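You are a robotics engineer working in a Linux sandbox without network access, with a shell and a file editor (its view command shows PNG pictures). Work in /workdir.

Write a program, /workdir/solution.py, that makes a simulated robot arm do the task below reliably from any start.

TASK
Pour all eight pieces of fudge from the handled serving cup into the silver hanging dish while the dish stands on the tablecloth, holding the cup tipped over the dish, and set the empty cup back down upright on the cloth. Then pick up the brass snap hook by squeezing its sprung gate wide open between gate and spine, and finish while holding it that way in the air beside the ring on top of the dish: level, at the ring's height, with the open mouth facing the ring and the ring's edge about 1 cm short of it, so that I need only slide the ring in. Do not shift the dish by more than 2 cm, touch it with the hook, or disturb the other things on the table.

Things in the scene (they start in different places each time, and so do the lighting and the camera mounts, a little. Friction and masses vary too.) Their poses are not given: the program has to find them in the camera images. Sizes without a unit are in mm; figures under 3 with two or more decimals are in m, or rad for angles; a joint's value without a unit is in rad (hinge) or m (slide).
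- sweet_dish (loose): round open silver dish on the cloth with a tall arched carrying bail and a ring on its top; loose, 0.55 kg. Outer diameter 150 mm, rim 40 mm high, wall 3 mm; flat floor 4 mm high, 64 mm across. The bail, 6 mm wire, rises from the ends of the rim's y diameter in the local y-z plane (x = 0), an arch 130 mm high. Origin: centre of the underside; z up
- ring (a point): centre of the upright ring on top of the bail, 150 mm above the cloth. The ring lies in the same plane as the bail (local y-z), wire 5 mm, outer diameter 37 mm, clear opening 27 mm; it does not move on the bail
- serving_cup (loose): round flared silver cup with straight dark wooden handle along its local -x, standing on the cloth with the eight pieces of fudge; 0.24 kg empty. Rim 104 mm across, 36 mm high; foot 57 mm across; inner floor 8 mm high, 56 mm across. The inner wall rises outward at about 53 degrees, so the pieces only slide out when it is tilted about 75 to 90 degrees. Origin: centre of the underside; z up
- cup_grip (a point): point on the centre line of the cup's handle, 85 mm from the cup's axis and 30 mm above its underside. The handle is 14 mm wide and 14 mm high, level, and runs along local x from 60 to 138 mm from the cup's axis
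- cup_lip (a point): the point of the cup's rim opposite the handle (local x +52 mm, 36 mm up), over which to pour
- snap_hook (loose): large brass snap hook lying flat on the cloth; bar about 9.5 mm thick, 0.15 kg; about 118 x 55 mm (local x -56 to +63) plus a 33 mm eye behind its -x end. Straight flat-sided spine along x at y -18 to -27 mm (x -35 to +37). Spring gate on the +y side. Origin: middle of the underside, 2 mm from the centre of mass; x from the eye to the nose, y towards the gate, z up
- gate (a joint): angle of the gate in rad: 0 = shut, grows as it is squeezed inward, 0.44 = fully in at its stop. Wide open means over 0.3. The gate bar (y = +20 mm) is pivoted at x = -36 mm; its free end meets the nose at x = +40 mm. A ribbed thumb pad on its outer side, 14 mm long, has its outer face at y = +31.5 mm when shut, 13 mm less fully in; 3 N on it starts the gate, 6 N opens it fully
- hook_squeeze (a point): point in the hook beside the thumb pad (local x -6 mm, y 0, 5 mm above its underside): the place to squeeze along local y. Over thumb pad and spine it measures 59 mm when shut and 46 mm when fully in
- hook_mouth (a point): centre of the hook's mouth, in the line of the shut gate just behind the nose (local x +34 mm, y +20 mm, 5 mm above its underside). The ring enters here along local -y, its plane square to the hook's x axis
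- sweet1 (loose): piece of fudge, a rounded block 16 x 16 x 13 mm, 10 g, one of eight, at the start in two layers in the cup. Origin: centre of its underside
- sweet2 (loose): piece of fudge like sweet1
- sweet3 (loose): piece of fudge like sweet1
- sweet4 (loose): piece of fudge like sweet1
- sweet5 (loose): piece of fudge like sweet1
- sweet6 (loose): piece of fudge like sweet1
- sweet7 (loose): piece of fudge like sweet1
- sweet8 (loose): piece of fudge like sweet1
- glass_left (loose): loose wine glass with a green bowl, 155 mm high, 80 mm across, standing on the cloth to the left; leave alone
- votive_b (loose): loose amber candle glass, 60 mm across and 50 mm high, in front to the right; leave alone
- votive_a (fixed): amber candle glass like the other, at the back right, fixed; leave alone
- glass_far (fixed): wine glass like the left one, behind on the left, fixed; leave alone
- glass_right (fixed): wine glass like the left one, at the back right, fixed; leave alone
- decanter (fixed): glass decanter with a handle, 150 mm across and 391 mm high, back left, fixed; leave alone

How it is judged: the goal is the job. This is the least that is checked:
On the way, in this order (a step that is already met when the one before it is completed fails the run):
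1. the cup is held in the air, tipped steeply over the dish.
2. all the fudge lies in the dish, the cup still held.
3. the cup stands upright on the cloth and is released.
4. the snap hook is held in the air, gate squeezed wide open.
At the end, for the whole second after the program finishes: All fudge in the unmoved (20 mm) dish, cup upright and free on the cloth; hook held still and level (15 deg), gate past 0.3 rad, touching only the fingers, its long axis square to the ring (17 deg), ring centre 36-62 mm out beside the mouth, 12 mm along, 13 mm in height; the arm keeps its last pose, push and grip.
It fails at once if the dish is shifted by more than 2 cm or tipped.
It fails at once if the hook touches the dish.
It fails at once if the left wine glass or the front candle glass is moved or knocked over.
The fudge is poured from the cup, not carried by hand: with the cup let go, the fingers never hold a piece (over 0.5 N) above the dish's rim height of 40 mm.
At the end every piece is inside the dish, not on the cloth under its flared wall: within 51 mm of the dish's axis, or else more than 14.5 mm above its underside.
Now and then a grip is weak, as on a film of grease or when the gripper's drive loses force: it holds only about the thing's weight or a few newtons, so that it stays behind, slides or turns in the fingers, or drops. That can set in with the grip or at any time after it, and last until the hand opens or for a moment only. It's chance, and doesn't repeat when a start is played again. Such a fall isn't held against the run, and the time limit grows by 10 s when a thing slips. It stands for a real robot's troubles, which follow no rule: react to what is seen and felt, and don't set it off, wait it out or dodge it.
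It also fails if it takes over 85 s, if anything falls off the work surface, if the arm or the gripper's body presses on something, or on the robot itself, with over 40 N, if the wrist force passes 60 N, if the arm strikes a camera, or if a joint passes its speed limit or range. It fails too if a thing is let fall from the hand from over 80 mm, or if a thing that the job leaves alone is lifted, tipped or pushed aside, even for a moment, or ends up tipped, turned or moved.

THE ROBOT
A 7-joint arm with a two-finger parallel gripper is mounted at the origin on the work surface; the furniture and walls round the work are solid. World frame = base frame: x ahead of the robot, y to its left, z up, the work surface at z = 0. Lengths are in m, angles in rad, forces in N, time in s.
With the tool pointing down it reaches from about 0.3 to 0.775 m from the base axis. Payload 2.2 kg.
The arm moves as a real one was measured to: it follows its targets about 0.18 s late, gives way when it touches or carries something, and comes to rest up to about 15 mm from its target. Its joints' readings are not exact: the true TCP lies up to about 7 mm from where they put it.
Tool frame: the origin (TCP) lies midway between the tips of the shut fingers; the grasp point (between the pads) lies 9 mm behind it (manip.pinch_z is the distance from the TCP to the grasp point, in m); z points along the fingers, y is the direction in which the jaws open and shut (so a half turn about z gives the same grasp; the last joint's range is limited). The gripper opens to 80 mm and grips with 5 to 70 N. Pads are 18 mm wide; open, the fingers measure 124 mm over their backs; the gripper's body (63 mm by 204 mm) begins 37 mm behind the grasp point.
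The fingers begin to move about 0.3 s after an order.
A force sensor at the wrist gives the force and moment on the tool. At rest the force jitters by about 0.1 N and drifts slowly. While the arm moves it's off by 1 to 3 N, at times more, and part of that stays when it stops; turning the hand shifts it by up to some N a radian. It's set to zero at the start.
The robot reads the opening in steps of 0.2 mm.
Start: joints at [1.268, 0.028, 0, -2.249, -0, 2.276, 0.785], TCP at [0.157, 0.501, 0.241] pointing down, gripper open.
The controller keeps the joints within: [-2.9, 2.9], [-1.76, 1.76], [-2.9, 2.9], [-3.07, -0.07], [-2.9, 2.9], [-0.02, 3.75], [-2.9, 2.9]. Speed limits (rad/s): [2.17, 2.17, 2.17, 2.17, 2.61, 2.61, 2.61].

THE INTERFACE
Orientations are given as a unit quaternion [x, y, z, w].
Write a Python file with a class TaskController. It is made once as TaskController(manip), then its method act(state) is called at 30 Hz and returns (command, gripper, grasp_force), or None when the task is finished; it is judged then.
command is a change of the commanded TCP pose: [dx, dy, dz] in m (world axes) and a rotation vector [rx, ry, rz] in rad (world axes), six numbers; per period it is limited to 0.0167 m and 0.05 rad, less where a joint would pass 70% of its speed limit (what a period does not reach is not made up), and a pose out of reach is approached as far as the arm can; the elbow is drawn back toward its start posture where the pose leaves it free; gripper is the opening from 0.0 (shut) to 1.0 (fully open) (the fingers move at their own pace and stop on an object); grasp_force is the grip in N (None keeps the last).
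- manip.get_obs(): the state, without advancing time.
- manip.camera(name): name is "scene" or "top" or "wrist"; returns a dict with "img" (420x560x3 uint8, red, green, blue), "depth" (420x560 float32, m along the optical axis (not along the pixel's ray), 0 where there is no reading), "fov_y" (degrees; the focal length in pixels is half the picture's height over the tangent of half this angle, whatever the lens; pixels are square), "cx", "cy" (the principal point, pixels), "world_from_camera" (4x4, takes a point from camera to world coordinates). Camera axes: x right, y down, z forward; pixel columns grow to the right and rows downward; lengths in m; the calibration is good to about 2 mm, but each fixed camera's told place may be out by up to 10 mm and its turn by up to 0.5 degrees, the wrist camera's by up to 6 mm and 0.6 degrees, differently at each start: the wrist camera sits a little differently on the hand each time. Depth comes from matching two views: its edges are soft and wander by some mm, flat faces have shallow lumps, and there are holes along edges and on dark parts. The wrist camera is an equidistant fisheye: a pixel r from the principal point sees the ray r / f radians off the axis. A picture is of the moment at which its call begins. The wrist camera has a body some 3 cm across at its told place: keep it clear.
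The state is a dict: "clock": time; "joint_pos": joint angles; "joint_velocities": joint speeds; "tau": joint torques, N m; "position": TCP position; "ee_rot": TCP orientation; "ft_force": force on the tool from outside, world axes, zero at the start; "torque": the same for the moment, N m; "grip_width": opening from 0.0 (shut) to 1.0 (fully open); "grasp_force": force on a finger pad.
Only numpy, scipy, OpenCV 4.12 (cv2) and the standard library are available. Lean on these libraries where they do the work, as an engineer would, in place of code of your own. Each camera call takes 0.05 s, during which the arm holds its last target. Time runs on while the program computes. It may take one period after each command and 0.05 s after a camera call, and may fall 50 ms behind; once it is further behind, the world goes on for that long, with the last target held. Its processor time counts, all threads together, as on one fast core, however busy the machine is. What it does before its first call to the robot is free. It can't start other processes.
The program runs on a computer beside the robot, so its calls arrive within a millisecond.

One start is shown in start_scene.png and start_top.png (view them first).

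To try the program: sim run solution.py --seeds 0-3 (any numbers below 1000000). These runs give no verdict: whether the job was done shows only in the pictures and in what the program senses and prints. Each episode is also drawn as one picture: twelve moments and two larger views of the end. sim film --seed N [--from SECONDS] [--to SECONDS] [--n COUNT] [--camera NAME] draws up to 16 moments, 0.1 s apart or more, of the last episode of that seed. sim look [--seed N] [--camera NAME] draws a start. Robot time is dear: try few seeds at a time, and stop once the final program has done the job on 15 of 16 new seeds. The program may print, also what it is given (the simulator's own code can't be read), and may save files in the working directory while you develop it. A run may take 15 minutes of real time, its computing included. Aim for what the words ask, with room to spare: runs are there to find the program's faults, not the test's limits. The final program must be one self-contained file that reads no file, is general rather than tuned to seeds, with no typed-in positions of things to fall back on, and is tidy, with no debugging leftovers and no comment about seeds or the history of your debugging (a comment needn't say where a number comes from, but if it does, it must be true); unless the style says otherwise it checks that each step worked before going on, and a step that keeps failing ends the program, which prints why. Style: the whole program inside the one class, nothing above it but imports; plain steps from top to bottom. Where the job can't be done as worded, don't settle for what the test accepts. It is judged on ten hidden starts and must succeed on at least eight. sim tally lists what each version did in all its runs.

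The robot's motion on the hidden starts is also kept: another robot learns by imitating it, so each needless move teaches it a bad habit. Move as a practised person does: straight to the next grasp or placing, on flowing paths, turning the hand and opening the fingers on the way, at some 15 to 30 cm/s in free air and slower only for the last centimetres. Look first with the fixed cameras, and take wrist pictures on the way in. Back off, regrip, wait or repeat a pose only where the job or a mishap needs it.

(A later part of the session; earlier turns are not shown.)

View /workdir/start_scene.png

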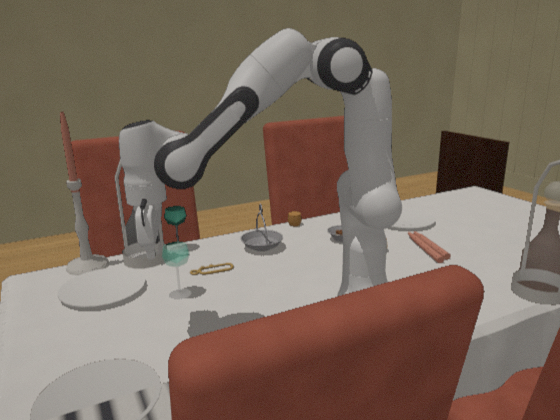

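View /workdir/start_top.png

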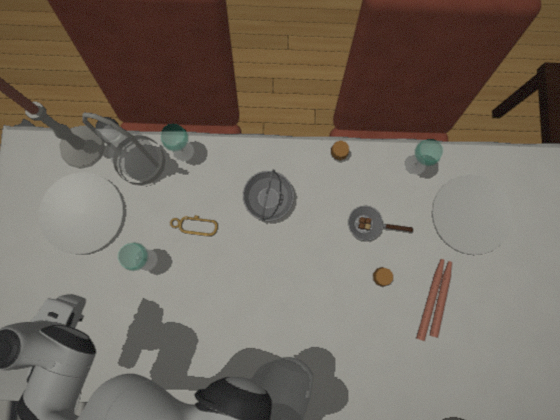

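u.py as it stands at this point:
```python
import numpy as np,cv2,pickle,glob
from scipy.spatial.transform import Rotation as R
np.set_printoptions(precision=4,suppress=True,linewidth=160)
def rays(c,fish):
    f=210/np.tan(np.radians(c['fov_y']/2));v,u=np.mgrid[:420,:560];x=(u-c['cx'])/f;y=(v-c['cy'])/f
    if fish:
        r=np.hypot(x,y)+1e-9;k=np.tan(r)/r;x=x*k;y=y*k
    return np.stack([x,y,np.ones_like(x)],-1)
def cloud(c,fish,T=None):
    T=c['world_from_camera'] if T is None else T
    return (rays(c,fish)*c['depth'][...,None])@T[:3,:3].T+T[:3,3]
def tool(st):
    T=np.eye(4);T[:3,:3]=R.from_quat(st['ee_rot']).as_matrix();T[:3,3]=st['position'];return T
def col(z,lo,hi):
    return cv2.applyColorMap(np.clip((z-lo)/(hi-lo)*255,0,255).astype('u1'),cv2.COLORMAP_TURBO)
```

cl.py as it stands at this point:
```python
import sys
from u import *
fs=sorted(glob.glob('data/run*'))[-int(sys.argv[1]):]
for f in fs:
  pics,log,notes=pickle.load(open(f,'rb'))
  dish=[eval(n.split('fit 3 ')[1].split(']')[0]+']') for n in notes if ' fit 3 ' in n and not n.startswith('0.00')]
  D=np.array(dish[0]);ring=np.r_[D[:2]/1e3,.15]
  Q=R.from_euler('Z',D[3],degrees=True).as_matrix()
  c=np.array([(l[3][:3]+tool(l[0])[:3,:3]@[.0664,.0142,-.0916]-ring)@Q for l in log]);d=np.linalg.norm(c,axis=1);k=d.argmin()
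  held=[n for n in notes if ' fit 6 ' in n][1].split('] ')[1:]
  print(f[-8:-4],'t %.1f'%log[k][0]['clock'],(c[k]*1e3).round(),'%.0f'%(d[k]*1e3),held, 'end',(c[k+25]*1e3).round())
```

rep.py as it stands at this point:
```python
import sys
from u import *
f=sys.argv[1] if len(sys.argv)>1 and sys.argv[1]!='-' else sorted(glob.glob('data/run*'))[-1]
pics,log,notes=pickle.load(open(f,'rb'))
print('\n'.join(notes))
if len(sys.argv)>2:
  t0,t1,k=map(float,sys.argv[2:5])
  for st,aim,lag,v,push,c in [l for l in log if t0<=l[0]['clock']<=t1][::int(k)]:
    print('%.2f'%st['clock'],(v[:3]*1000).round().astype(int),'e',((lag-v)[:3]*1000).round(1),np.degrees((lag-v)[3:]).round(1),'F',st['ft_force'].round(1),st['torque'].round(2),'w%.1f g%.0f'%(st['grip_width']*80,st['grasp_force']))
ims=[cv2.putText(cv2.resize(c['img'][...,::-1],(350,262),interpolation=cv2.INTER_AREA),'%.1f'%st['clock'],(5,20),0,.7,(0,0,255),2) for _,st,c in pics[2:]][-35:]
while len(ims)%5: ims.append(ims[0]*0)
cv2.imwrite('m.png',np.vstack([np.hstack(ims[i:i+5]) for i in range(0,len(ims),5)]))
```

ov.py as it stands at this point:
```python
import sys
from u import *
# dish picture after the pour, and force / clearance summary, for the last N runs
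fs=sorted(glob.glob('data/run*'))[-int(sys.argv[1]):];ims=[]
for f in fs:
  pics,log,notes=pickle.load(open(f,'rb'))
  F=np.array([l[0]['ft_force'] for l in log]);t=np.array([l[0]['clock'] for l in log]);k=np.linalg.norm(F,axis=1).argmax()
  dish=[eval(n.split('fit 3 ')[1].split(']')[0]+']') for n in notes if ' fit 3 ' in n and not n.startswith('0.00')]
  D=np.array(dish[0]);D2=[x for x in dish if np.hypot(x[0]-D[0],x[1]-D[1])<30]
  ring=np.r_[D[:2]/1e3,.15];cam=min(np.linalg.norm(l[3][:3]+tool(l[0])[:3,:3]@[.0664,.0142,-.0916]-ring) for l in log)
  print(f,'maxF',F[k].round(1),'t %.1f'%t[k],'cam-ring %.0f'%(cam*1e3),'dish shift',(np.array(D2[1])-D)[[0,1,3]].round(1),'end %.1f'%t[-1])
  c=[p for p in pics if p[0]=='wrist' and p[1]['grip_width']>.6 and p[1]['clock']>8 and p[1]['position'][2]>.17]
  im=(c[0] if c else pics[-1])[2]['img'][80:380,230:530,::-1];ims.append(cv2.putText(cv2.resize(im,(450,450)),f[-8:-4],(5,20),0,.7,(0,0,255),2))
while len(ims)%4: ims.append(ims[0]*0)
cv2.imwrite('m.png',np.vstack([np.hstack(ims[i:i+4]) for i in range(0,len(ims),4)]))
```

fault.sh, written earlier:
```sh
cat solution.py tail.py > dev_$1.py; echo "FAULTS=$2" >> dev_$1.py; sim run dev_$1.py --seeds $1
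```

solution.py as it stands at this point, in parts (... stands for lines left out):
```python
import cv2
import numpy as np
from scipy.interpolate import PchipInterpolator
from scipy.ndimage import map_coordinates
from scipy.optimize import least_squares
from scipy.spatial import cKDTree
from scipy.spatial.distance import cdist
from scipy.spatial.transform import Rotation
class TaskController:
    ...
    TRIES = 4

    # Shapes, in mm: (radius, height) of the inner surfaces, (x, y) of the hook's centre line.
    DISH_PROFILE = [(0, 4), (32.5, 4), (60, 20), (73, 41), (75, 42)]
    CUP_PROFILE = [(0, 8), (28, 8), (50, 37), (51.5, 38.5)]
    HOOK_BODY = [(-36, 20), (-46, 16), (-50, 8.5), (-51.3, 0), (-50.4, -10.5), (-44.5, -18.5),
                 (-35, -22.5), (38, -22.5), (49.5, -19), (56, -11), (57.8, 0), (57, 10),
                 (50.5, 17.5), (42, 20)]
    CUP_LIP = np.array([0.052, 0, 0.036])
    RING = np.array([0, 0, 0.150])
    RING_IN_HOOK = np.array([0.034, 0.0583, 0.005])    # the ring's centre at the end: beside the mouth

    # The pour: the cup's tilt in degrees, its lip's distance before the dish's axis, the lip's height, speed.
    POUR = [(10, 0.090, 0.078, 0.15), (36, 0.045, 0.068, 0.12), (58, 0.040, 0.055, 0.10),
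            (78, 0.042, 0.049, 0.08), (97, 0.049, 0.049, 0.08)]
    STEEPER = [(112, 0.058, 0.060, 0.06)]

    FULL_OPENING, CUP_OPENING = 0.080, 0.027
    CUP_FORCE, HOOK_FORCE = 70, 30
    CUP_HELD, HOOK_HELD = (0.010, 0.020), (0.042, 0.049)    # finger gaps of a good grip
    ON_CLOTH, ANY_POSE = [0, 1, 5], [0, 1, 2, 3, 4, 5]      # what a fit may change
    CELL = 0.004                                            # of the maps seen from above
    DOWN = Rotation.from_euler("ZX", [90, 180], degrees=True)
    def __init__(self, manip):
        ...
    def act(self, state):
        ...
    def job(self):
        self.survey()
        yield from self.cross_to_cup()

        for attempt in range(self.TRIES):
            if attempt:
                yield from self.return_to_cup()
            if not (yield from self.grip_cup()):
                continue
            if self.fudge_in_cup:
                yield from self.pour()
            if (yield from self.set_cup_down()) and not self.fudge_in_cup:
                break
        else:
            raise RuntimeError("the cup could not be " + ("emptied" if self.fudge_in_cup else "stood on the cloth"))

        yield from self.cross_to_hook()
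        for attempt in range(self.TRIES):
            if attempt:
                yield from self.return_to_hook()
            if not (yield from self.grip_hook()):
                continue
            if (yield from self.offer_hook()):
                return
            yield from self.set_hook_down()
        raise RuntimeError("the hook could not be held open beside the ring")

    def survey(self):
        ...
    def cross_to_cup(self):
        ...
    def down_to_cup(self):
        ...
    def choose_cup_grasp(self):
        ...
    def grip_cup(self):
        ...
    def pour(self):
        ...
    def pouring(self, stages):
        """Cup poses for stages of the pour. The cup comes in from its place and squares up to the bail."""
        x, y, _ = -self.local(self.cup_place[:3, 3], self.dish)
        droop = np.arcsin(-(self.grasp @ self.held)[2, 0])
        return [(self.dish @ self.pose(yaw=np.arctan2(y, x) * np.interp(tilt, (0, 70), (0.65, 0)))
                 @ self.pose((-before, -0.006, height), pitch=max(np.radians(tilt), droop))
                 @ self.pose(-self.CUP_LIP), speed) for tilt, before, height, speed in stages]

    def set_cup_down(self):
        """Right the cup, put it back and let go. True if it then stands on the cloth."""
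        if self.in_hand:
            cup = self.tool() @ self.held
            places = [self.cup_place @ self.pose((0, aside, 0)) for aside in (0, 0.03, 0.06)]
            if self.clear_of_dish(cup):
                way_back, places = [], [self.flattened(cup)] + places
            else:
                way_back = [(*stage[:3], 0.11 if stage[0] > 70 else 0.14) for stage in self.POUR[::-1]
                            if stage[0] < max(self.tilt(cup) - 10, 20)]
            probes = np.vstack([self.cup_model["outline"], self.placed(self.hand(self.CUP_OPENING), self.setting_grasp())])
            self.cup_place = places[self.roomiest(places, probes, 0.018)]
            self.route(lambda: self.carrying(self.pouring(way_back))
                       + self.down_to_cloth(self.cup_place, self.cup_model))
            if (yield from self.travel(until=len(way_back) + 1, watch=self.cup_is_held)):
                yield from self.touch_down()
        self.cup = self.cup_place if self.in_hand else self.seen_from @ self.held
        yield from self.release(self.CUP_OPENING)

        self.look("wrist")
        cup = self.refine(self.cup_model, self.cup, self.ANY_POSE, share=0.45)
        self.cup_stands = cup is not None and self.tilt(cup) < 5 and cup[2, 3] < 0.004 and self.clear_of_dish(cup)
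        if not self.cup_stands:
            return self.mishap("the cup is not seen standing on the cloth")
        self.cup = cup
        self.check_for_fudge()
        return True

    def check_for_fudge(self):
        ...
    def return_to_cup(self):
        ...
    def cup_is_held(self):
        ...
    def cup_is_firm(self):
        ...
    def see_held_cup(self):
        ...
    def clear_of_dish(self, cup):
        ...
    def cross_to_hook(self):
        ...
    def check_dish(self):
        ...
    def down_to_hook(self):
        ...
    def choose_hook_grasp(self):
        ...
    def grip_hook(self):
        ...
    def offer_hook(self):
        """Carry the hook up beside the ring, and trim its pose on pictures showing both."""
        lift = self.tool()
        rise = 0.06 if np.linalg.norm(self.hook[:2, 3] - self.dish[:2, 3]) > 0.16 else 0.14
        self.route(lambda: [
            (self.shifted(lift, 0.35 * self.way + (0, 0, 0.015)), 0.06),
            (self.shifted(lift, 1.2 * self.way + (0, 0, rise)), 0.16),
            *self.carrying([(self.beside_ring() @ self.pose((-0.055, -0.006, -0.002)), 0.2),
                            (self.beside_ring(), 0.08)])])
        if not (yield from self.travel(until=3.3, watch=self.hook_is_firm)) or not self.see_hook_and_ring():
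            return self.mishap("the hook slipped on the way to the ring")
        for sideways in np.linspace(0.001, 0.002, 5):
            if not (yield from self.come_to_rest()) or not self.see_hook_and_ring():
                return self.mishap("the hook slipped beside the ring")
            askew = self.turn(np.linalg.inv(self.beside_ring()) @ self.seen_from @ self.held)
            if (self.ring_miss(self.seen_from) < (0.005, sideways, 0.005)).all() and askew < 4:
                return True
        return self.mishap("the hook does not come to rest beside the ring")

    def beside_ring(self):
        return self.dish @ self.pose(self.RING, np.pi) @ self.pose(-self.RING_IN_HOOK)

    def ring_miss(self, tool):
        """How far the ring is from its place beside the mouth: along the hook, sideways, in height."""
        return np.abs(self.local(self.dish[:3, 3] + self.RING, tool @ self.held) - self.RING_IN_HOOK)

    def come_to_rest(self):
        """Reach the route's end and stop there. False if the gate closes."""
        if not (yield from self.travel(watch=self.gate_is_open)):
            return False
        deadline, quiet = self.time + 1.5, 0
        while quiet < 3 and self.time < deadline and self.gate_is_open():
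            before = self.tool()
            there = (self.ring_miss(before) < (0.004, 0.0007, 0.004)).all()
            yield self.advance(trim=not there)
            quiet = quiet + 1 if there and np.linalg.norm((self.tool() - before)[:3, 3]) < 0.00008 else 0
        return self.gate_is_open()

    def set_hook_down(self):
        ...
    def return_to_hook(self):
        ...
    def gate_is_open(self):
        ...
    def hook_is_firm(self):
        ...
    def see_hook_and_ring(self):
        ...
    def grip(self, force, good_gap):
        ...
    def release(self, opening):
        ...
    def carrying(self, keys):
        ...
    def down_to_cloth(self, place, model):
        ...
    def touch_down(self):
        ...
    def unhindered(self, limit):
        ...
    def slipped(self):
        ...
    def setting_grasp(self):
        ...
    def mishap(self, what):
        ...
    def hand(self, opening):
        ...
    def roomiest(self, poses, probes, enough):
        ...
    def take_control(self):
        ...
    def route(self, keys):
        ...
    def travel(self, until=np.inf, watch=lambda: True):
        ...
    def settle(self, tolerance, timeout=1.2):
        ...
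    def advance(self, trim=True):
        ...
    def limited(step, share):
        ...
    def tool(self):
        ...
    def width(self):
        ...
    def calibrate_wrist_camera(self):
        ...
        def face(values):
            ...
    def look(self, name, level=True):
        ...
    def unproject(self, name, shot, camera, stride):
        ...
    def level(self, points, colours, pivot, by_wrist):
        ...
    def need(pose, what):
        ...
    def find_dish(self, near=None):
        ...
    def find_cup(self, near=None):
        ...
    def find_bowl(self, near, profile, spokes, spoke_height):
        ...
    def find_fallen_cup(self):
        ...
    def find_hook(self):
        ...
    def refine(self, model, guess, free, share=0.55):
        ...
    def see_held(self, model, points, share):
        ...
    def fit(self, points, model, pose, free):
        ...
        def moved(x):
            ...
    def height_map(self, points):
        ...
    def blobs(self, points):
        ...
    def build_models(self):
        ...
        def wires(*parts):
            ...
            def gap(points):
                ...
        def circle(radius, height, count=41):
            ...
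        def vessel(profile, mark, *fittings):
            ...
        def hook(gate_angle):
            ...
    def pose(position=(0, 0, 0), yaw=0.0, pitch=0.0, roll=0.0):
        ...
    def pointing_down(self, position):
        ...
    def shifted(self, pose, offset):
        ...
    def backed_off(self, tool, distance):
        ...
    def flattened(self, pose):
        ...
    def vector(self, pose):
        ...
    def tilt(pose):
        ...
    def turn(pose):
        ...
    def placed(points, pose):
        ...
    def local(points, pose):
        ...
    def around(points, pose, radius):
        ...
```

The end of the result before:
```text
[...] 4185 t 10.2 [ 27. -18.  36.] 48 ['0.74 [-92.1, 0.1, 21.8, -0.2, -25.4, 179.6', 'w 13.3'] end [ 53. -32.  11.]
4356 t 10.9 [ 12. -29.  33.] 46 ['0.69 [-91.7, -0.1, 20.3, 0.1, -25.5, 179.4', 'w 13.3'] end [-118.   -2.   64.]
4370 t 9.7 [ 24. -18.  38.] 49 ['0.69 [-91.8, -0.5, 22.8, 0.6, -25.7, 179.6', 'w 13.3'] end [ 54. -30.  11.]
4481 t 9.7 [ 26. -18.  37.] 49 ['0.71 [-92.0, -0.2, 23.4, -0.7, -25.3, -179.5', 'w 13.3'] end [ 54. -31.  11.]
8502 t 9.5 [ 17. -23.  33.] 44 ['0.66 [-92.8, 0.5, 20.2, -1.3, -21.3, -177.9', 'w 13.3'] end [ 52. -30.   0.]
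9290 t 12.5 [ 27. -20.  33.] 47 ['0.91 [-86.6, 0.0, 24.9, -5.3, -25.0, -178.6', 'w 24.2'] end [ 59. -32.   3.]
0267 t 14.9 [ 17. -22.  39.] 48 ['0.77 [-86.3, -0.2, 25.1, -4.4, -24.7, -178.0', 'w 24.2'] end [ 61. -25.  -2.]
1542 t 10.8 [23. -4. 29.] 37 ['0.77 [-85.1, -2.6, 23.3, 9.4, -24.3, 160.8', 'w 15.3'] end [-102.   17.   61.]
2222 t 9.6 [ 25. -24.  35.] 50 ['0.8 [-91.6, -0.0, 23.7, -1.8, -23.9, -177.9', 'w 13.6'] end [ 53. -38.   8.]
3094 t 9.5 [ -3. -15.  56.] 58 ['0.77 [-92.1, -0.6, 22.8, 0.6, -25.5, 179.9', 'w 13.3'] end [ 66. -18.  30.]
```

```bash
cd /workdir && cp solution.py sol_v15.py && python3 - <<'E'
exec(open('ed.py').read())
rep("""RING_IN_HOOK = np.array([0.034, 0.0583, 0.005])    # the ring's centre at the end: beside the mouth""",
    """RING_IN_HOOK = np.array([0.034, 0.050, 0.005])    # the ring's centre when its edge is 1 cm from the mouth""")
rep("""self.pose((-0.055, -0.006, -0.002)), 0.2),
                            (self.beside_ring(), 0.08)])])""","""self.pose((-0.045, -0.028, -0.002)), 0.2),
                            (self.beside_ring(), 0.07)])])""")
rep("""        for sideways in np.linspace(0.001, 0.002, 5):
""","""        for _ in range(self.TRIES):
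""")
rep("(0.005, sideways, 0.005)","(0.005, 0.003, 0.005)")
rep("(0.004, 0.0007, 0.004)","(0.003, 0.0015, 0.003)")
rep("""        droop = np.arcsin(-(self.grasp @ self.held)[2, 0])
""","""        droop = np.arcsin(-(self.grasp @ self.held)[2, 0])
        rise = max(self.grasp[0, 3] + 0.091, 0)    # a short grip would bring the camera low over the ring
""")
rep("-0.006, height), pitch","-0.006, height + rise), pitch")
rep("""            probes = np.vstack([self.cup_model["outline"], self.placed(self.hand(self.CUP_OPENING), self.setting_grasp())])
            self.cup_place = places[self.roomiest(places, probes, 0.018)]
""","""            hand = self.placed(self.hand(self.CUP_OPENING), self.setting_grasp())
            self.cup_place = places[self.roomiest(places, np.vstack([self.cup_model["outline"], hand]), 0.018)]
""")
save()
E
cat >> cl.py <<'E'
E
cat > hk.py <<'E'
import sys
from u import *
# closest approach of the hook's body to the ring, from the logged tool path relative to its end pose
import importlib.util
fs=sorted(glob.glob('data/run*'))[-int(sys.argv[1]):]
for f in fs:
  pics,log,notes=pickle.load(open(f,'rb'))
  T=[]
  for l in log[-110:]:
    t=tool(l[0]);T.append(t)
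  E=T[-1]; P=np.array([(t[:3,3]-E[:3,3])@E[:3,:3] for t in T])*1e3*[-1,1,-1]
  print(f[-8:-4]); print(P[::6].round(1).T)
E
cat solution.py tail.py > dev.py; sim run dev.py --seeds 47,210; python3 cl.py 2; python3 hk.py 2
```

```text
seed 47: ran (23.51 s, 0.17 s of it while the program computed)
  peaks (forces smoothed over 0.04 s; joint_speed as a share of its limit): {'wrist_N': 3.93, 'joint_speed': 0.69}
  printed:
    cup grasp [-84.3, -2.6, 23.5, 8.6, -23.6, 159.2]
    ring in hook [36.  50.3  5.6] tilt 0.4 w 45.6 maxerr [17. 18. 13.]
    data/run_17992255597.pkl
seed 210: ran (24.16 s, 0.09 s of it while the program computed)
  peaks (forces smoothed over 0.04 s; joint_speed as a share of its limit): {'wrist_N': 3.96, 'joint_speed': 0.48}
  printed:
    cup grasp [-91.3, -0.0, 23.0, 0.0, -25.0, 180.0]
    ring in hook [35.3 48.5  6.8] tilt 0.2 w 45.6 maxerr [12. 10. 10.]
    data/run_17992255625.pkl
seed 47 drawn, picture: /workdir/pics/film_48_47.png
seed 210 drawn, picture: /workdir/pics/film_48_210.png
2 run
5597 t 10.8 [27. -6. 32.] 42 ['0.74 [-85.1, -2.5, 23.3, 9.2, -24.3, 160.8', 'w 15.3'] end [-98.  17.  68.]
5625 t 11.2 [  0. -26.  38.] 46 ['0.8 [-92.0, -0.1, 21.3, 0.1, -25.6, 179.4', 'w 13.3'] end [-129.   12.   60.]
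5597
[[-147.1 -146.1 -147.6 -148.8 -149.1 -149.1 -149.2 -145.9 -137.1 -116.2  -84.3  -52.   -25.1  -12.2   -2.7    1.2    0.2   -0.3   -0. ]
 [ -98.1  -97.5  -98.2  -99.1  -99.3  -99.   -98.8  -93.5  -78.   -66.7  -53.6  -41.3  -26.6  -19.6  -12.4   -5.4   -2.7   -0.8   -0. ]
 [-130.5 -139.4 -140.8 -140.9 -141.1 -141.2 -141.1 -138.6 -110.2  -73.3  -37.2   -7.3   -0.4   -0.8    0.7    2.6    0.9   -0.1   -0. ]]
5625
[[-227.3 -227.3 -229.7 -230.5 -230.6 -230.4 -230.3 -225.7 -213.9 -193.9 -158.3 -106.6  -64.6  -36.7  -19.4   -5.8   -0.1    0.1   -0. ]
 [  -3.3   -3.1   -3.6   -4.1   -4.2   -3.9   -3.8    0.3   14.    19.6    9.5  -10.6  -27.8  -38.4  -34.   -18.5   -5.3   -0.8   -0. ]
 [-132.7 -139.9 -140.2 -140.4 -140.7 -140.9 -140.7 -137.9 -108.4  -73.8  -50.7  -25.4   -6.4    2.     2.6    5.3    2.1   -0.4   -0. ]]
```

View /workdir/pics/film_48_47.png

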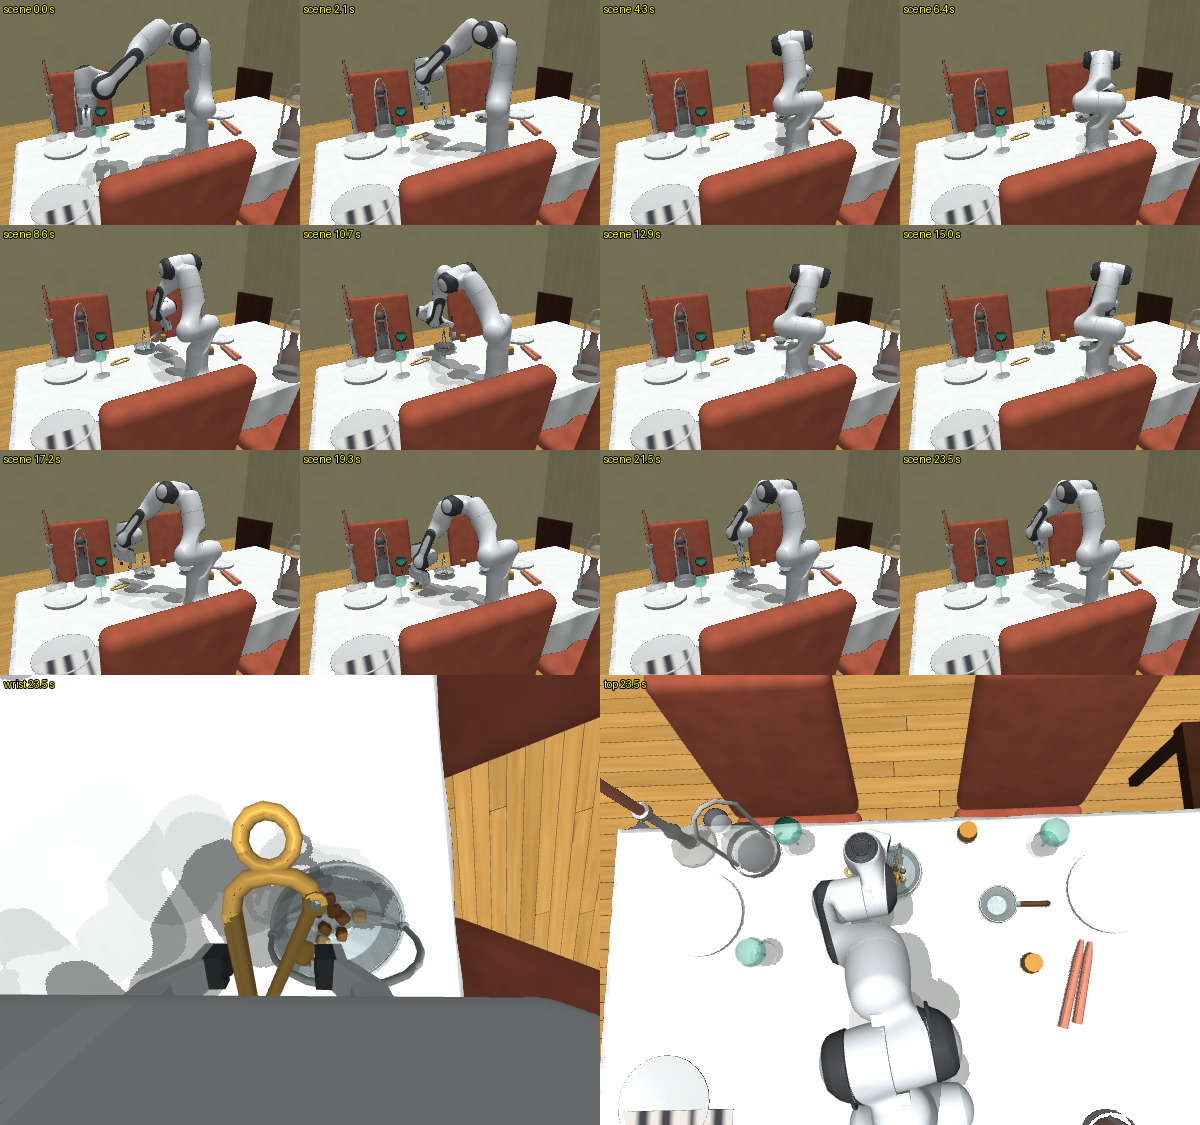

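```bash
cd /workdir && bash fault.sh 211 "{'cup':(0.7,0.8,'open')}"; python3 rep.py - | cut -c1-170 | head -60; bash fault.sh 212 "{'cup':(2.2,30,'weak')}"
```

```text
seed 211: ran (27.28 s, 0.07 s of it while the program computed)
  peaks (forces smoothed over 0.04 s; joint_speed as a share of its limit): {'wrist_N': 6.05, 'joint_speed': 0.5}
  printed:
    cup grasp [-91.3, -0.0, 23.0, 0.0, -25.0, 180.0]
    At 7.0 s the cup slipped on the way to the dish.
    At 8.6 s the cup is not seen standing on the cloth.
    cup grasp [-91.3, -0.0, 23.0, 0.0, -25.0, 180.0]
    ring in hook [36.  48.7  6.7] tilt 0.2 w 45.8 maxerr [18. 11. 15.]
    data/run_17992256600.pkl
seed 211 drawn, picture: /workdir/pics/film_49_211.png
1 run
0.00 fit 3 [566.3, -22.0, 0.0, 95.3, 0.0, 0.0] 0.49  w 80.0
0.00 fit 3 [483.5, -215.0, 0.0, 76.4, 0.0, 0.0] 0.86  w 80.0
0.00 fit 3 [455.9, 275.6, 0.0, -109.8, 0.0, 0.0] 1.0  w 80.0
0.00 fit 3 [459.8, 292.6, 0.0, 70.6, 0.0, 0.0] 0.78  w 80.0
0.00 route [0.   2.43 3.76 4.47 5.02]
3.00 fit 3 [575.1, -18.1, 0.0, 94.2, 0.0, 0.0] 0.97  w 80.0
4.38 fit 3 [488.6, -216.1, 0.0, 75.6, 0.0, 0.0] 0.94  w 26.9
5.97 route [0.   0.34 1.02 1.74 2.33 2.99 3.62]
6.40 fit 6 [491.3, -219.4, 7.0, 75.9, 0.9, 0.1] 0.71 [-92.0, 0.1, 21.3, 0.3, -25.6, 179.7] w 13.3
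6.85 fit 6 [522.2, -193.0, 42.6, 77.3, 3.4, -0.0] 0.71 [-92.0, -0.2, 21.3, 0.4, -25.5, 179.8] w 13.3
7.00 route [0.   0.35 0.78]
7.30 fit 6 [525.1, -144.7, 41.0, 87.6, 15.5, -2.3] 0.03 [-109.1, -11.7, 14.3, -12.0, -32.6, -174.1] w 31.8
7.30 fit 6 [545.0, -179.8, 6.5, 31.3, 12.7, -11.7] 0.46 [-61.7, -62.2, 54.5, 46.4, -34.9, 178.8] w 31.8
7.48 fault over
8.62 fit 6 [544.5, -168.2, 4.5, 82.4, -3.7, 2.6] 0.57 [-93.6, 9.6, 24.6, -3.3, -22.4, 176.8] w 22.6
8.62 route [0.   0.37 0.86]
9.50 fit 3 [544.9, -160.1, 0.0, 88.3, 0.0, 0.0] 1.0  w 26.9
9.50 route [0.   0.63 1.18]
11.38 route [0.   0.38 0.7  1.4  1.98 2.64 3.26]
11.82 fit 6 [546.7, -160.9, 2.5, 88.2, 0.6, 0.1] 0.74 [-92.6, -0.7, 23.6, 0.4, -25.4, 179.6] w 13.3
12.27 fit 6 [572.1, -168.0, 56.0, 86.5, 9.6, -0.1] 0.74 [-92.6, -0.0, 23.5, 0.0, -25.3, 179.5] w 13.3
12.72 fit 6 [575.3, -138.8, 61.8, 87.7, 27.1, 0.3] 0.71 [-92.5, 0.2, 23.3, -0.2, -25.4, 180.0] w 13.3
13.17 fit 6 [580.1, -120.4, 72.4, 89.1, 43.7, -0.9] 0.74 [-92.6, -0.9, 23.4, 0.5, -25.1, 179.6] w 13.3
13.62 fit 6 [580.5, -111.7, 79.3, 93.4, 59.8, 0.5] 0.74 [-92.8, 0.0, 23.4, -0.1, -24.9, -179.9] w 13.3
14.07 fit 6 [580.3, -106.4, 94.0, 95.8, 73.3, 2.3] 0.69 [-92.7, 0.5, 23.4, -0.4, -24.7, 179.5] w 13.3
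14.52 fit 6 [585.4, -99.5, 98.7, 60.4, 89.6, -33.8] 0.6 [-93.0, 0.0, 23.3, 0.2, -24.6, 179.7] w 13.3
14.70 route [0.   0.45 0.83 1.24 1.85 2.25 2.69]
14.97 fit 6 [592.6, -99.2, 103.5, -76.4, 83.8, -170.4] 0.74 [-92.8, -0.1, 23.2, 0.3, -24.5, 179.4] w 13.3
15.42 fit 6 [595.7, -114.9, 90.6, 90.4, 73.8, -2.9] 0.74 [-92.7, -0.5, 23.3, 0.5, -24.7, -179.9] w 13.3
15.87 fit 6 [576.2, -115.9, 77.4, 91.4, 49.1, 1.1] 0.74 [-92.6, -0.3, 23.5, 0.4, -24.9, 179.9] w 13.3
16.32 fit 6 [568.7, -136.3, 65.1, 87.8, 27.2, 0.1] 0.74 [-92.6, 0.1, 23.4, 0.1, -25.1, -180.0] w 13.3
16.77 fit 6 [563.6, -166.7, 46.6, 83.9, 9.3, 0.1] 0.74 [-92.6, -0.2, 23.4, 0.3, -25.2, -179.8] w 13.3
18.12 fit 6 [540.1, -172.5, 0.6, 78.1, -0.2, -0.0] 0.74 [-91.8, -0.7, 23.9, 0.4, -25.3, -180.0] w 22.6
18.12 route [0.   0.39 1.38 2.64 3.06 3.55 3.93]
19.90 fit 3 [574.9, -18.4, 0.0, 95.0, 0.0, 0.0] 0.99  w 79.8
21.15 fit 3 [465.0, 280.1, 0.0, -110.0, 0.0, 0.0] 1.0  w 80.0
22.90 route [0.   0.29 0.61 1.67 2.43]
23.43 fit 6 [475.2, 272.1, 15.8, -106.7, 0.6, 0.5] 0.76 [-6.6, -4.1, 1.2, 175.8, 0.2, -179.9] w 45.8
23.98 fit 6 [465.3, 194.5, 94.8, -102.1, -0.1, 0.1] 0.76 [-6.6, -4.3, 1.1, 175.6, 0.2, -180.0] w 45.8
24.53 fit 6 [481.3, 79.2, 137.8, -88.1, 0.0, 0.2] 0.76 [-6.6, -4.1, 1.2, 176.0, 0.3, -179.7] w 45.8
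24.82 fit 3 [575.5, -16.8, 0.0, 94.7, 0.0, 0.0] 0.48  w 45.8
24.82 fit 6 [485.9, 49.2, 142.2, -85.0, 0.4, 0.0] 0.76 [-6.6, -4.1, 1.1, 175.9, 0.2, -180.0] w 45.8
25.83 fit 3 [575.4, -17.3, 0.0, 94.6, 0.0, 0.0] 0.65  w 45.8
25.83 fit 6 [523.8, 14.5, 143.1, -85.3, 0.3, -0.2] 0.76 [-6.7, -4.0, 1.2, 175.9, 0.3, 179.9] w 45.8
25.83 fit 3 [575.5, -17.3, 0.0, 94.8, 0.0, 0.0] 0.65  w 45.8
25.83 fit 6 [524.0, 14.6, 143.3, -85.2, 0.1, 0.2] 0.76 [-6.6, -4.2, 1.1, 175.9, 0.1, -179.7] w 45.8
seed 212: ran (25.34 s, 0.06 s of it while the program computed)
  peaks (forces smoothed over 0.04 s; joint_speed as a share of its limit): {'wrist_N': 4.37, 'joint_speed': 0.55}
  printed:
    cup grasp [-91.3, -0.0, 23.0, 0.0, -25.0, 180.0]
    ring in hook [34.4 48.9  7. ] tilt 0.1 w 45.6 maxerr [16. 11. 10.]
    data/run_17992257256.pkl
seed 212 drawn, picture: /workdir/pics/film_50_212.png
1 run
```

```bash
cd /workdir && python3 rep.py - | cut -c1-170 | sed -n 8,34p; python3 ov.py 4
```

View /workdir/m.png

```text
6.22 route [0.   0.35 1.41 2.15 2.75 3.42 4.04]
6.66 fit 6 [475.3, -287.8, 6.3, 79.5, 0.8, 0.0] 0.83 [-92.0, 0.0, 22.1, -0.1, -25.4, 179.8] w 13.3
7.11 fit 6 [496.1, -270.7, 20.9, 80.0, 9.8, -0.3] 0.94 [-90.6, -0.4, 23.9, -0.2, -34.2, -179.9] w 13.3
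7.56 fit 6 [545.7, -201.4, 38.7, 81.0, 10.6, -0.1] 0.94 [-90.6, -0.4, 23.8, -0.2, -34.4, -179.7] w 13.3
8.01 fit 6 [573.2, -160.8, 58.3, 83.4, 13.7, 0.2] 0.94 [-90.5, -0.1, 23.9, -0.2, -34.4, -179.9] w 13.3
8.46 fit 6 [590.3, -138.3, 65.1, 89.2, 34.3, 0.4] 0.94 [-90.6, 0.1, 24.1, -0.4, -36.2, -179.7] w 13.8
8.91 fit 6 [596.1, -150.4, 70.4, 95.2, 61.4, 1.4] 0.91 [-89.5, 0.7, 26.1, -0.8, -47.7, -179.9] w 13.8
9.36 fit 6 [602.3, -129.5, 81.3, 95.6, 67.8, -2.1] 0.94 [-89.5, -0.1, 26.1, -0.5, -48.9, -179.3] w 13.8
9.81 fit 6 [603.7, -110.3, 90.5, 100.5, 77.8, 0.0] 0.89 [-89.5, 0.2, 26.2, -0.4, -48.7, -179.6] w 13.8
10.26 fit 6 [599.7, -100.5, 103.7, -82.6, 86.7, 177.1] 0.83 [-89.9, 0.0, 26.0, -0.6, -48.3, -179.5] w 13.8
10.34 route [0.   0.45 0.83 1.26 1.74 2.76 4.26]
10.71 fit 6 [597.7, -85.9, 97.0, 86.0, 84.5, -12.5] 0.69 [-87.8, -1.5, 15.0, 0.8, -40.6, 179.3] w 13.8
11.16 fit 6 [599.2, -121.6, 90.7, 101.5, 68.4, 2.4] 0.77 [-88.0, 1.8, 15.6, -1.6, -41.7, -179.4] w 13.8
11.61 fit 6 [595.8, -147.8, 65.6, 91.4, 56.7, -1.6] 0.71 [-86.9, 1.1, 16.7, -1.9, -53.6, -178.1] w 13.8
12.06 fit 6 [576.2, -178.4, 53.3, 84.1, 47.8, -0.0] 0.74 [-83.3, -0.1, 17.4, -1.8, -68.1, -177.1] w 13.8
12.51 fit 6 [585.5, -251.3, 83.3, 20.7, 41.5, 1.7] 0.14 [-72.8, -0.2, 19.6, 85.9, -36.5, 133.5] w 13.8
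12.51 fit 6 [554.4, -263.9, 61.7, 76.4, 71.2, -14.3] 0.23 [-81.5, 0.7, 23.9, -121.8, -77.8, -56.9] w 13.8
12.51 fit 6 [545.8, -269.5, 55.8, 82.8, 75.5, 1.8] 0.66 [-86.9, 0.1, 25.5, -179.9, -79.3, -0.1] w 13.8
12.96 fit 6 [480.5, -339.2, 77.8, 78.5, 74.7, -0.3] 0.69 [-87.1, 0.4, 26.0, 179.3, -79.6, 0.5] w 13.8
14.88 fault over
15.31 fit 6 [474.5, -283.2, 0.7, 79.4, -0.3, -0.3] 0.8 [-93.3, -0.2, 23.2, -0.1, -24.8, -179.8] w 22.6
15.31 route [0.   0.37 1.74 3.05 3.48 3.97 4.35]
17.46 fit 3 [583.6, -27.5, 0.0, 100.4, 0.0, 0.0] 0.96  w 80.0
18.77 fit 3 [478.8, 288.5, 0.0, -61.2, 0.0, 0.0] 1.0  w 80.0
20.59 route [0.   0.3  0.62 1.81 2.57]
21.12 fit 6 [496.4, 285.5, 14.9, -57.6, 0.2, 1.0] 0.8 [-5.5, -4.1, 1.5, 175.8, 0.4, -179.6] w 45.6
21.68 fit 6 [503.5, 216.5, 89.0, -61.0, 0.1, 0.4] 0.8 [-5.6, -4.2, 1.5, 175.8, 0.3, -179.3] w 45.6
data/run_17992255597.pkl maxF [ 1.3  0.6 -5. ] t 6.5 cam-ring 42 dish shift [ 0.1 -0.4  0.6] end 21.9
data/run_17992255625.pkl maxF [-2.1 -0.4  4. ] t 19.9 cam-ring 46 dish shift [ 0.3 -0.4 -0.2] end 22.7
data/run_17992256600.pkl maxF [0.9 0.2 9.7] t 8.0 cam-ring 51 dish shift [-0.2 -0.3  0.8] end 25.8
data/run_17992257256.pkl maxF [-3.1 -4.3  4.1] t 12.2 cam-ring 76 dish shift [0.1 0.1 0.2] end 23.9
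```

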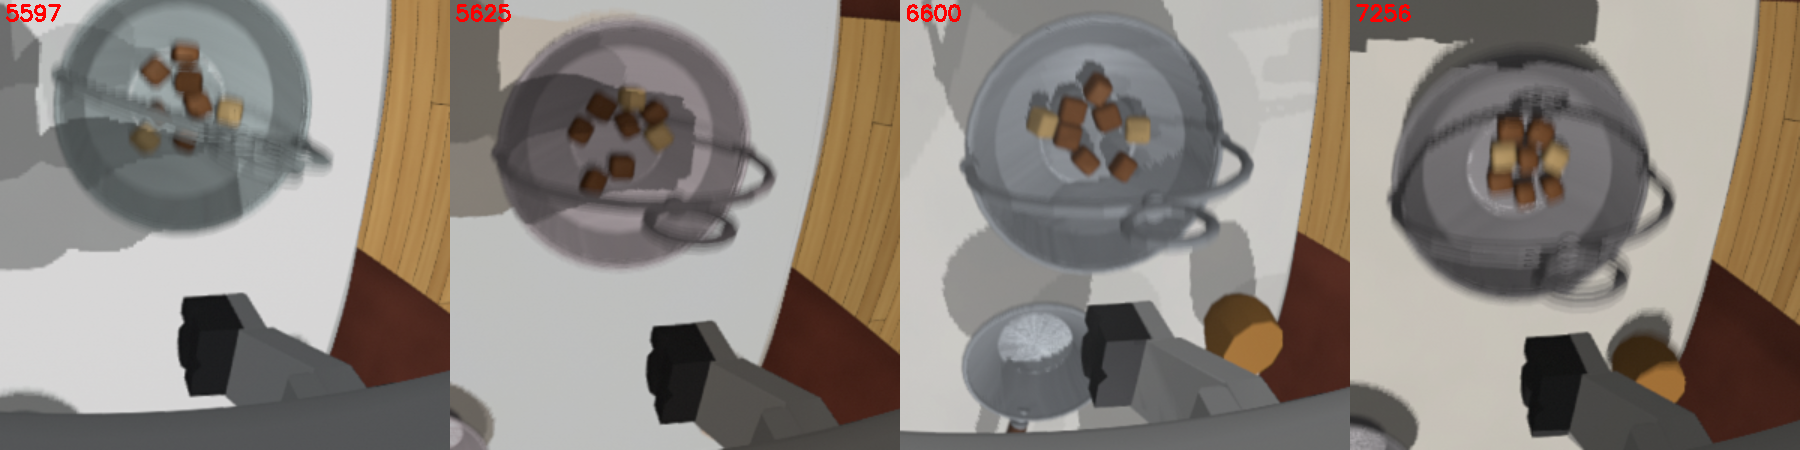

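View /workdir/pics/film_49_211.png

```bash
cd /workdir && awk 'length>118{print FILENAME": "FNR": "length}' solution.py; python3 -m pyflakes solution.py 2>&1 | head; for n in $(grep -oP '(?<=def )\w+' solution.py | sort -u) $(grep -oP '^    \K[A-Z_]+(?=[ ,])' solution.py); do c=$(grep -cw $n solution.py); [ $c -lt 2 ] && echo unused $n; done; sim tally | tail -4
```

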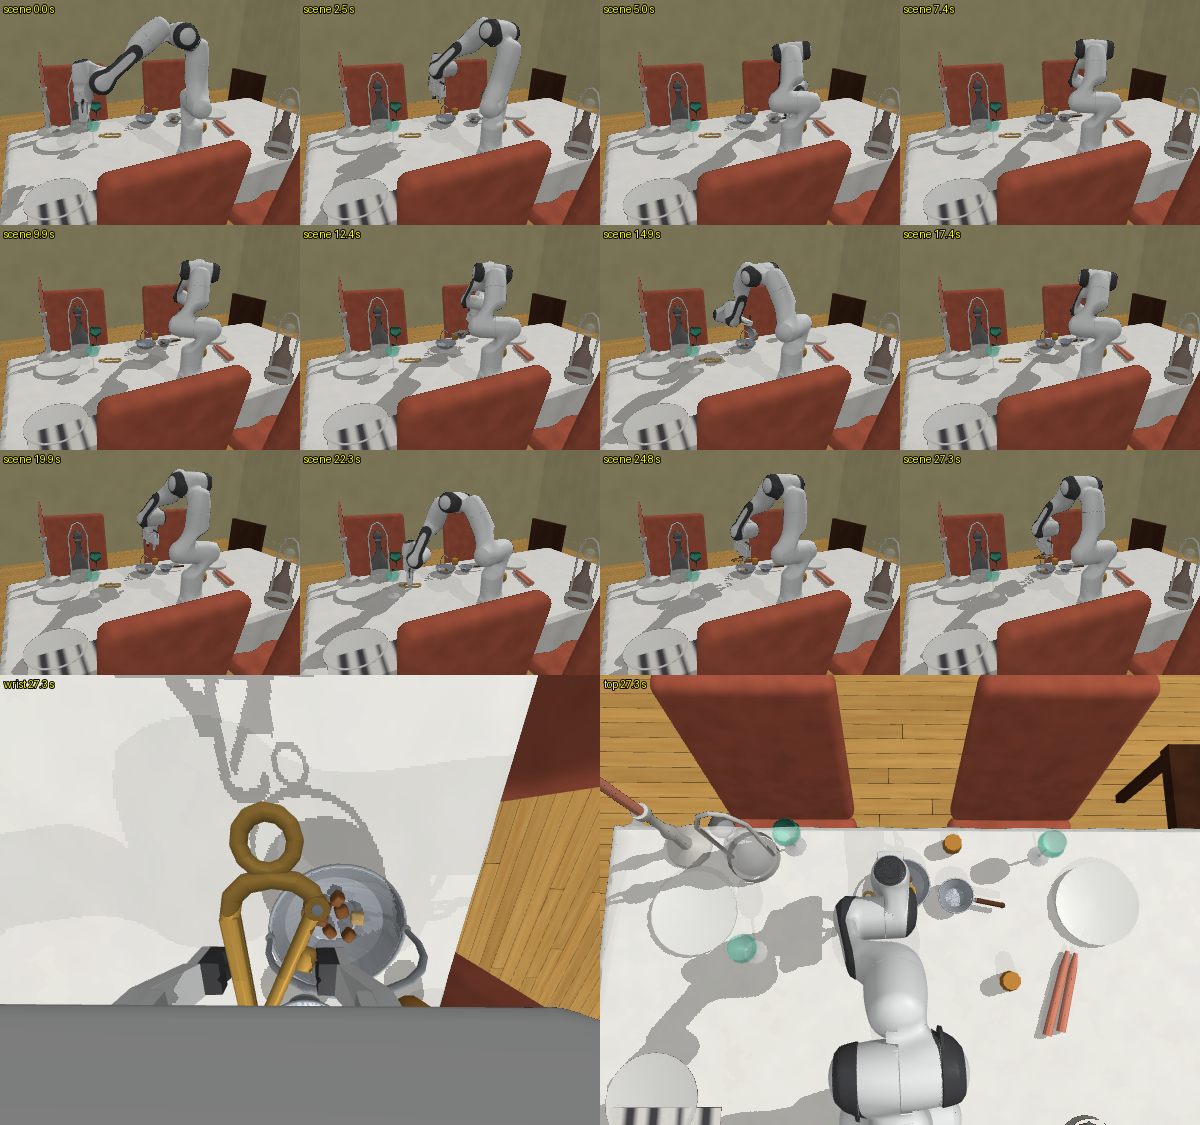

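```text
unused __init__
unused act
version 16, dev.py: 2 runs, on seeds 47,210; peak wrist force 4 N, highest fall 43 mm, largest shift of a thing to be left alone 0 mm
version 17, dev_211.py: 1 runs, on seeds 211; peak wrist force 6 N, highest fall 36 mm, largest shift of a thing to be left alone 0 mm
version 18, dev_212.py: 1 runs, on seeds 212; peak wrist force 4 N, highest fall 15 mm, largest shift of a thing to be left alone 0 mm
The program as it stands hasn't run.
```

```bash
cd /workdir && python3 - <<'E'
exec(open('ed.py').read())
rep("""            if (yield from self.offer_hook()):
                return
""","""            if (yield from self.offer_hook()):
                gap = self.ring_in_hook(self.tool())[1] - self.MOUTH[1] - self.RING_RADIUS
                print(f"Done: the ring's edge is {1000 * gap:.0f} mm short of the open mouth.")
                return
""")
rep("""    RING = np.array([0, 0, 0.150])
    RING_IN_HOOK = np.array([0.034, 0.050, 0.005])    # the ring's centre when its edge is 1 cm from the mouth
""","""    RING, RING_RADIUS = np.array([0, 0, 0.150]), 0.0185
    MOUTH = np.array([0.034, 0.020, 0.005])
    RING_AT_END = MOUTH + (0, 0.0115 + RING_RADIUS, 0)    # in the hook's frame: about 1 cm short of the mouth
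""")
rep("    CUP_LIP = np","\n    # Points on the cup, the dish and the hook, in m.\n    CUP_LIP = np")
between("    def beside_ring(self):","    def come_to_rest",'''    def beside_ring(self):
        return self.dish @ self.pose(self.RING, np.pi) @ self.pose(-self.RING_AT_END)

    def ring_in_hook(self, tool):
        return self.local(self.dish[:3, 3] + self.RING, tool @ self.held)

    def ring_miss(self, tool):
        """How far the ring is from its place beside the mouth: along the hook, sideways, in height."""
        return np.abs(self.ring_in_hook(tool) - self.RING_AT_END)

''')
save()
E
grep -n RING_IN solution.py; sim run solution.py --seeds 300-303
```

```text
seed 300: ran (22.92 s, 0.09 s of it while the program computed)
  peaks (forces smoothed over 0.04 s; joint_speed as a share of its limit): {'wrist_N': 3.72, 'joint_speed': 0.5}
  printed:
    Done: the ring's edge is 11 mm short of the open mouth.
seed 301: ran (23.92 s, 0.08 s of it while the program computed)
  peaks (forces smoothed over 0.04 s; joint_speed as a share of its limit): {'wrist_N': 4.48, 'joint_speed': 0.6}
  printed:
    Done: the ring's edge is 10 mm short of the open mouth.
seed 302: ran (24.35 s, 0.08 s of it while the program computed)
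  peaks (forces smoothed over 0.04 s; joint_speed as a share of its limit): {'wrist_N': 3.28, 'joint_speed': 0.5}
  printed:
    Done: the ring's edge is 11 mm short of the open mouth.
seed 303: ran (23.15 s, 0.08 s of it while the program computed)
  peaks (forces smoothed over 0.04 s; joint_speed as a share of its limit): {'wrist_N': 4.36, 'joint_speed': 0.7}
  printed:
    Done: the ring's edge is 12 mm short of the open mouth.
seed 300 drawn, picture: /workdir/pics/film_54_300.png
seed 301 drawn, picture: /workdir/pics/film_54_301.png
seed 302 drawn, picture: /workdir/pics/film_54_302.png
seed 303 drawn, picture: /workdir/pics/film_54_303.png
4 run
```

```bash
cd /workdir && sim film --seed 300 --from 15 --to 18.5 --n 8 --camera wrist; sim film --seed 303 --from 5 --to 20 --n 16 --camera top
```

```text
picture: /workdir/pics/part_2_300.png
picture: /workdir/pics/part_3_303.png
```

View /workdir/pics/part_2_300.png

View /workdir/pics/part_3_303.png

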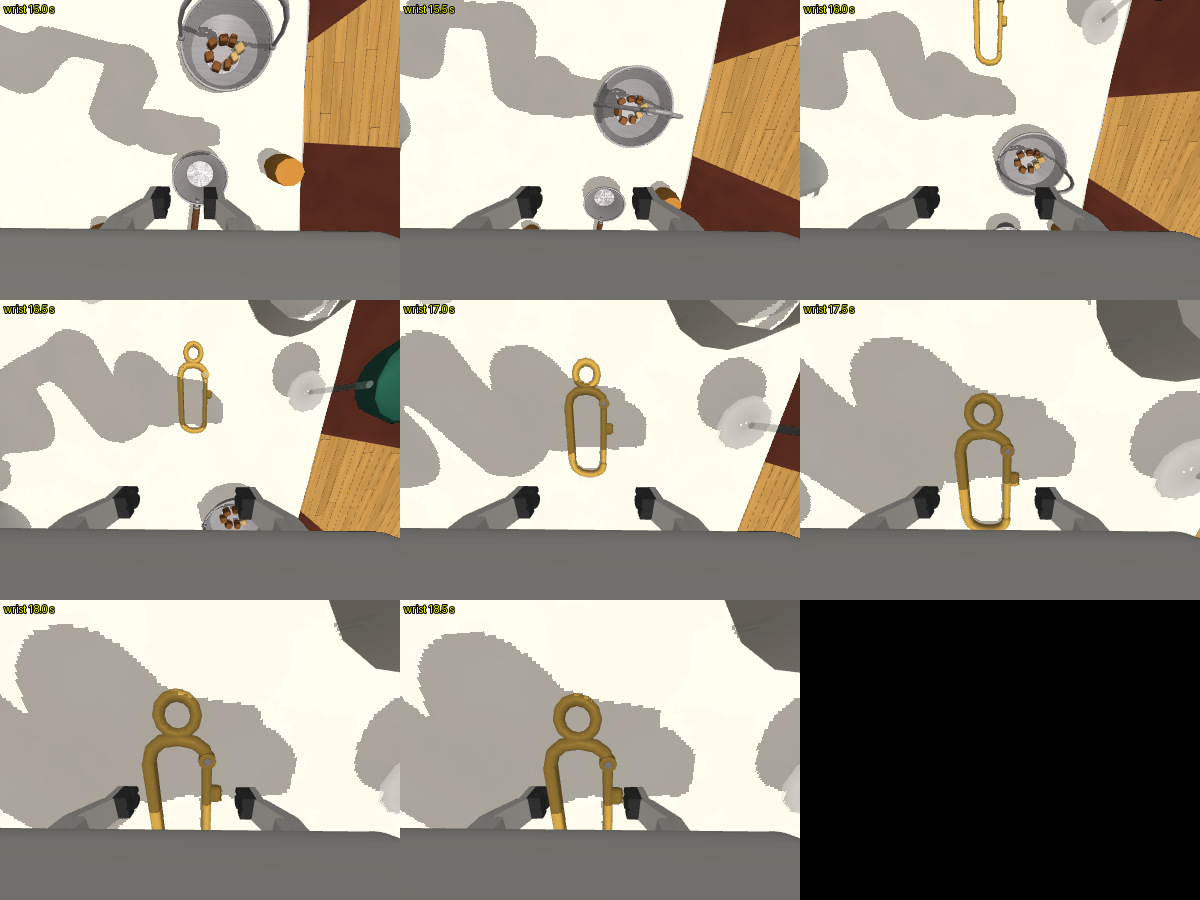

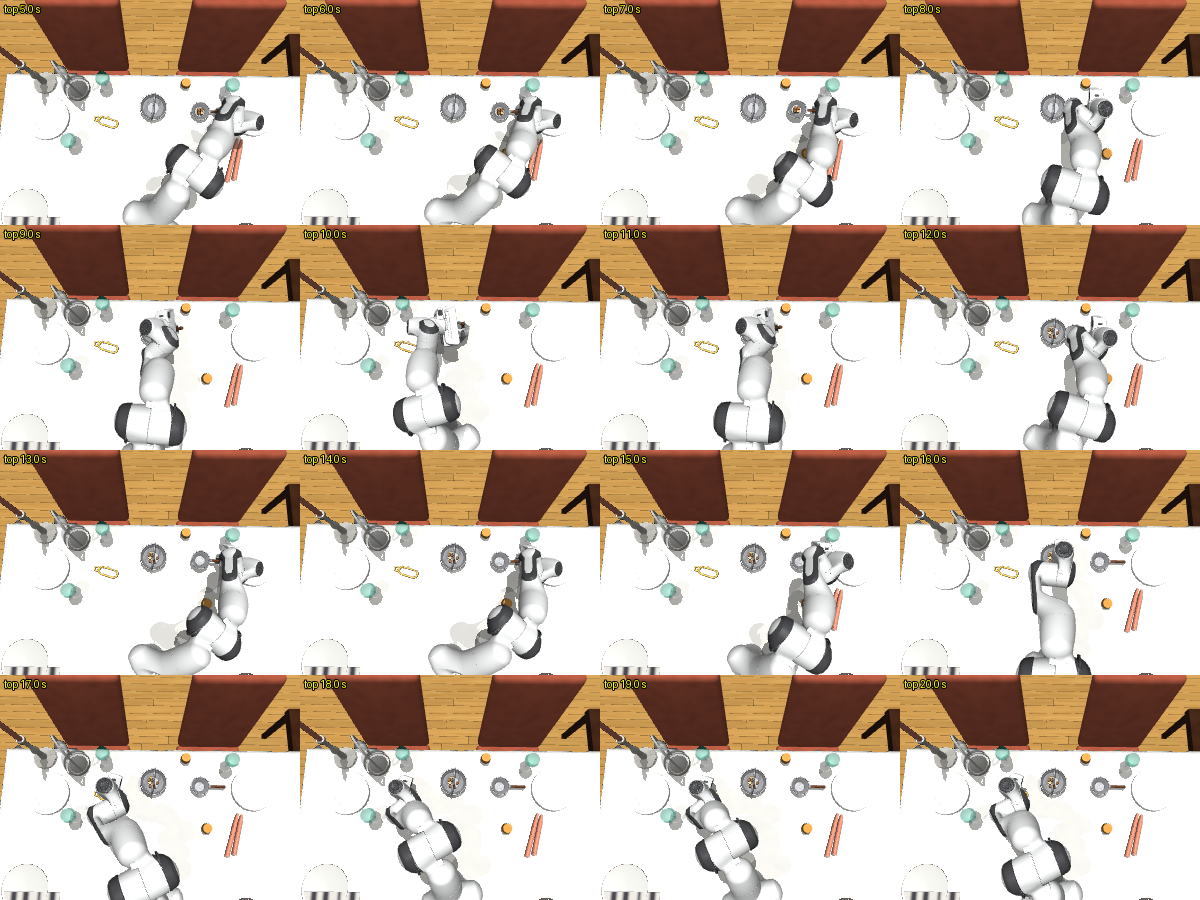

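```bash
cd /workdir && sim run solution.py --seeds 304-309 | grep -v drawn
```

```text
seed 304: ran (25.39 s, 0.12 s of it while the program computed)
  peaks (forces smoothed over 0.04 s; joint_speed as a share of its limit): {'wrist_N': 3.93, 'joint_speed': 0.64}
  printed:
    At 6.2 s the cup slipped on the way to the dish.
    Done: the ring's edge is 10 mm short of the open mouth.
seed 305: ran (26.17 s, 0.11 s of it while the program computed)
  peaks (forces smoothed over 0.04 s; joint_speed as a share of its limit): {'wrist_N': 6.1, 'joint_speed': 0.52}
  printed:
    At 6.3 s the cup slipped on the way to the dish.
    Done: the ring's edge is 10 mm short of the open mouth.
seed 306: ran (22.85 s, 0.08 s of it while the program computed)
  peaks (forces smoothed over 0.04 s; joint_speed as a share of its limit): {'wrist_N': 4.02, 'joint_speed': 0.6}
  printed:
    Done: the ring's edge is 10 mm short of the open mouth.
seed 307: ran (27.62 s, 0.08 s of it while the program computed)
  peaks (forces smoothed over 0.04 s; joint_speed as a share of its limit): {'wrist_N': 7.87, 'joint_speed': 0.56}
  printed:
    At 7.6 s the cup slipped on the way to the dish.
    Done: the ring's edge is 9 mm short of the open mouth.
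seed 308: ran (24.18 s, 0.08 s of it while the program computed)
  peaks (forces smoothed over 0.04 s; joint_speed as a share of its limit): {'wrist_N': 3.63, 'joint_speed': 0.51}
  printed:
    Done: the ring's edge is 11 mm short of the open mouth.
seed 309: ran (22.95 s, 0.08 s of it while the program computed)
  peaks (forces smoothed over 0.04 s; joint_speed as a share of its limit): {'wrist_N': 3.84, 'joint_speed': 0.53}
  printed:
    Done: the ring's edge is 11 mm short of the open mouth.
6 run
```

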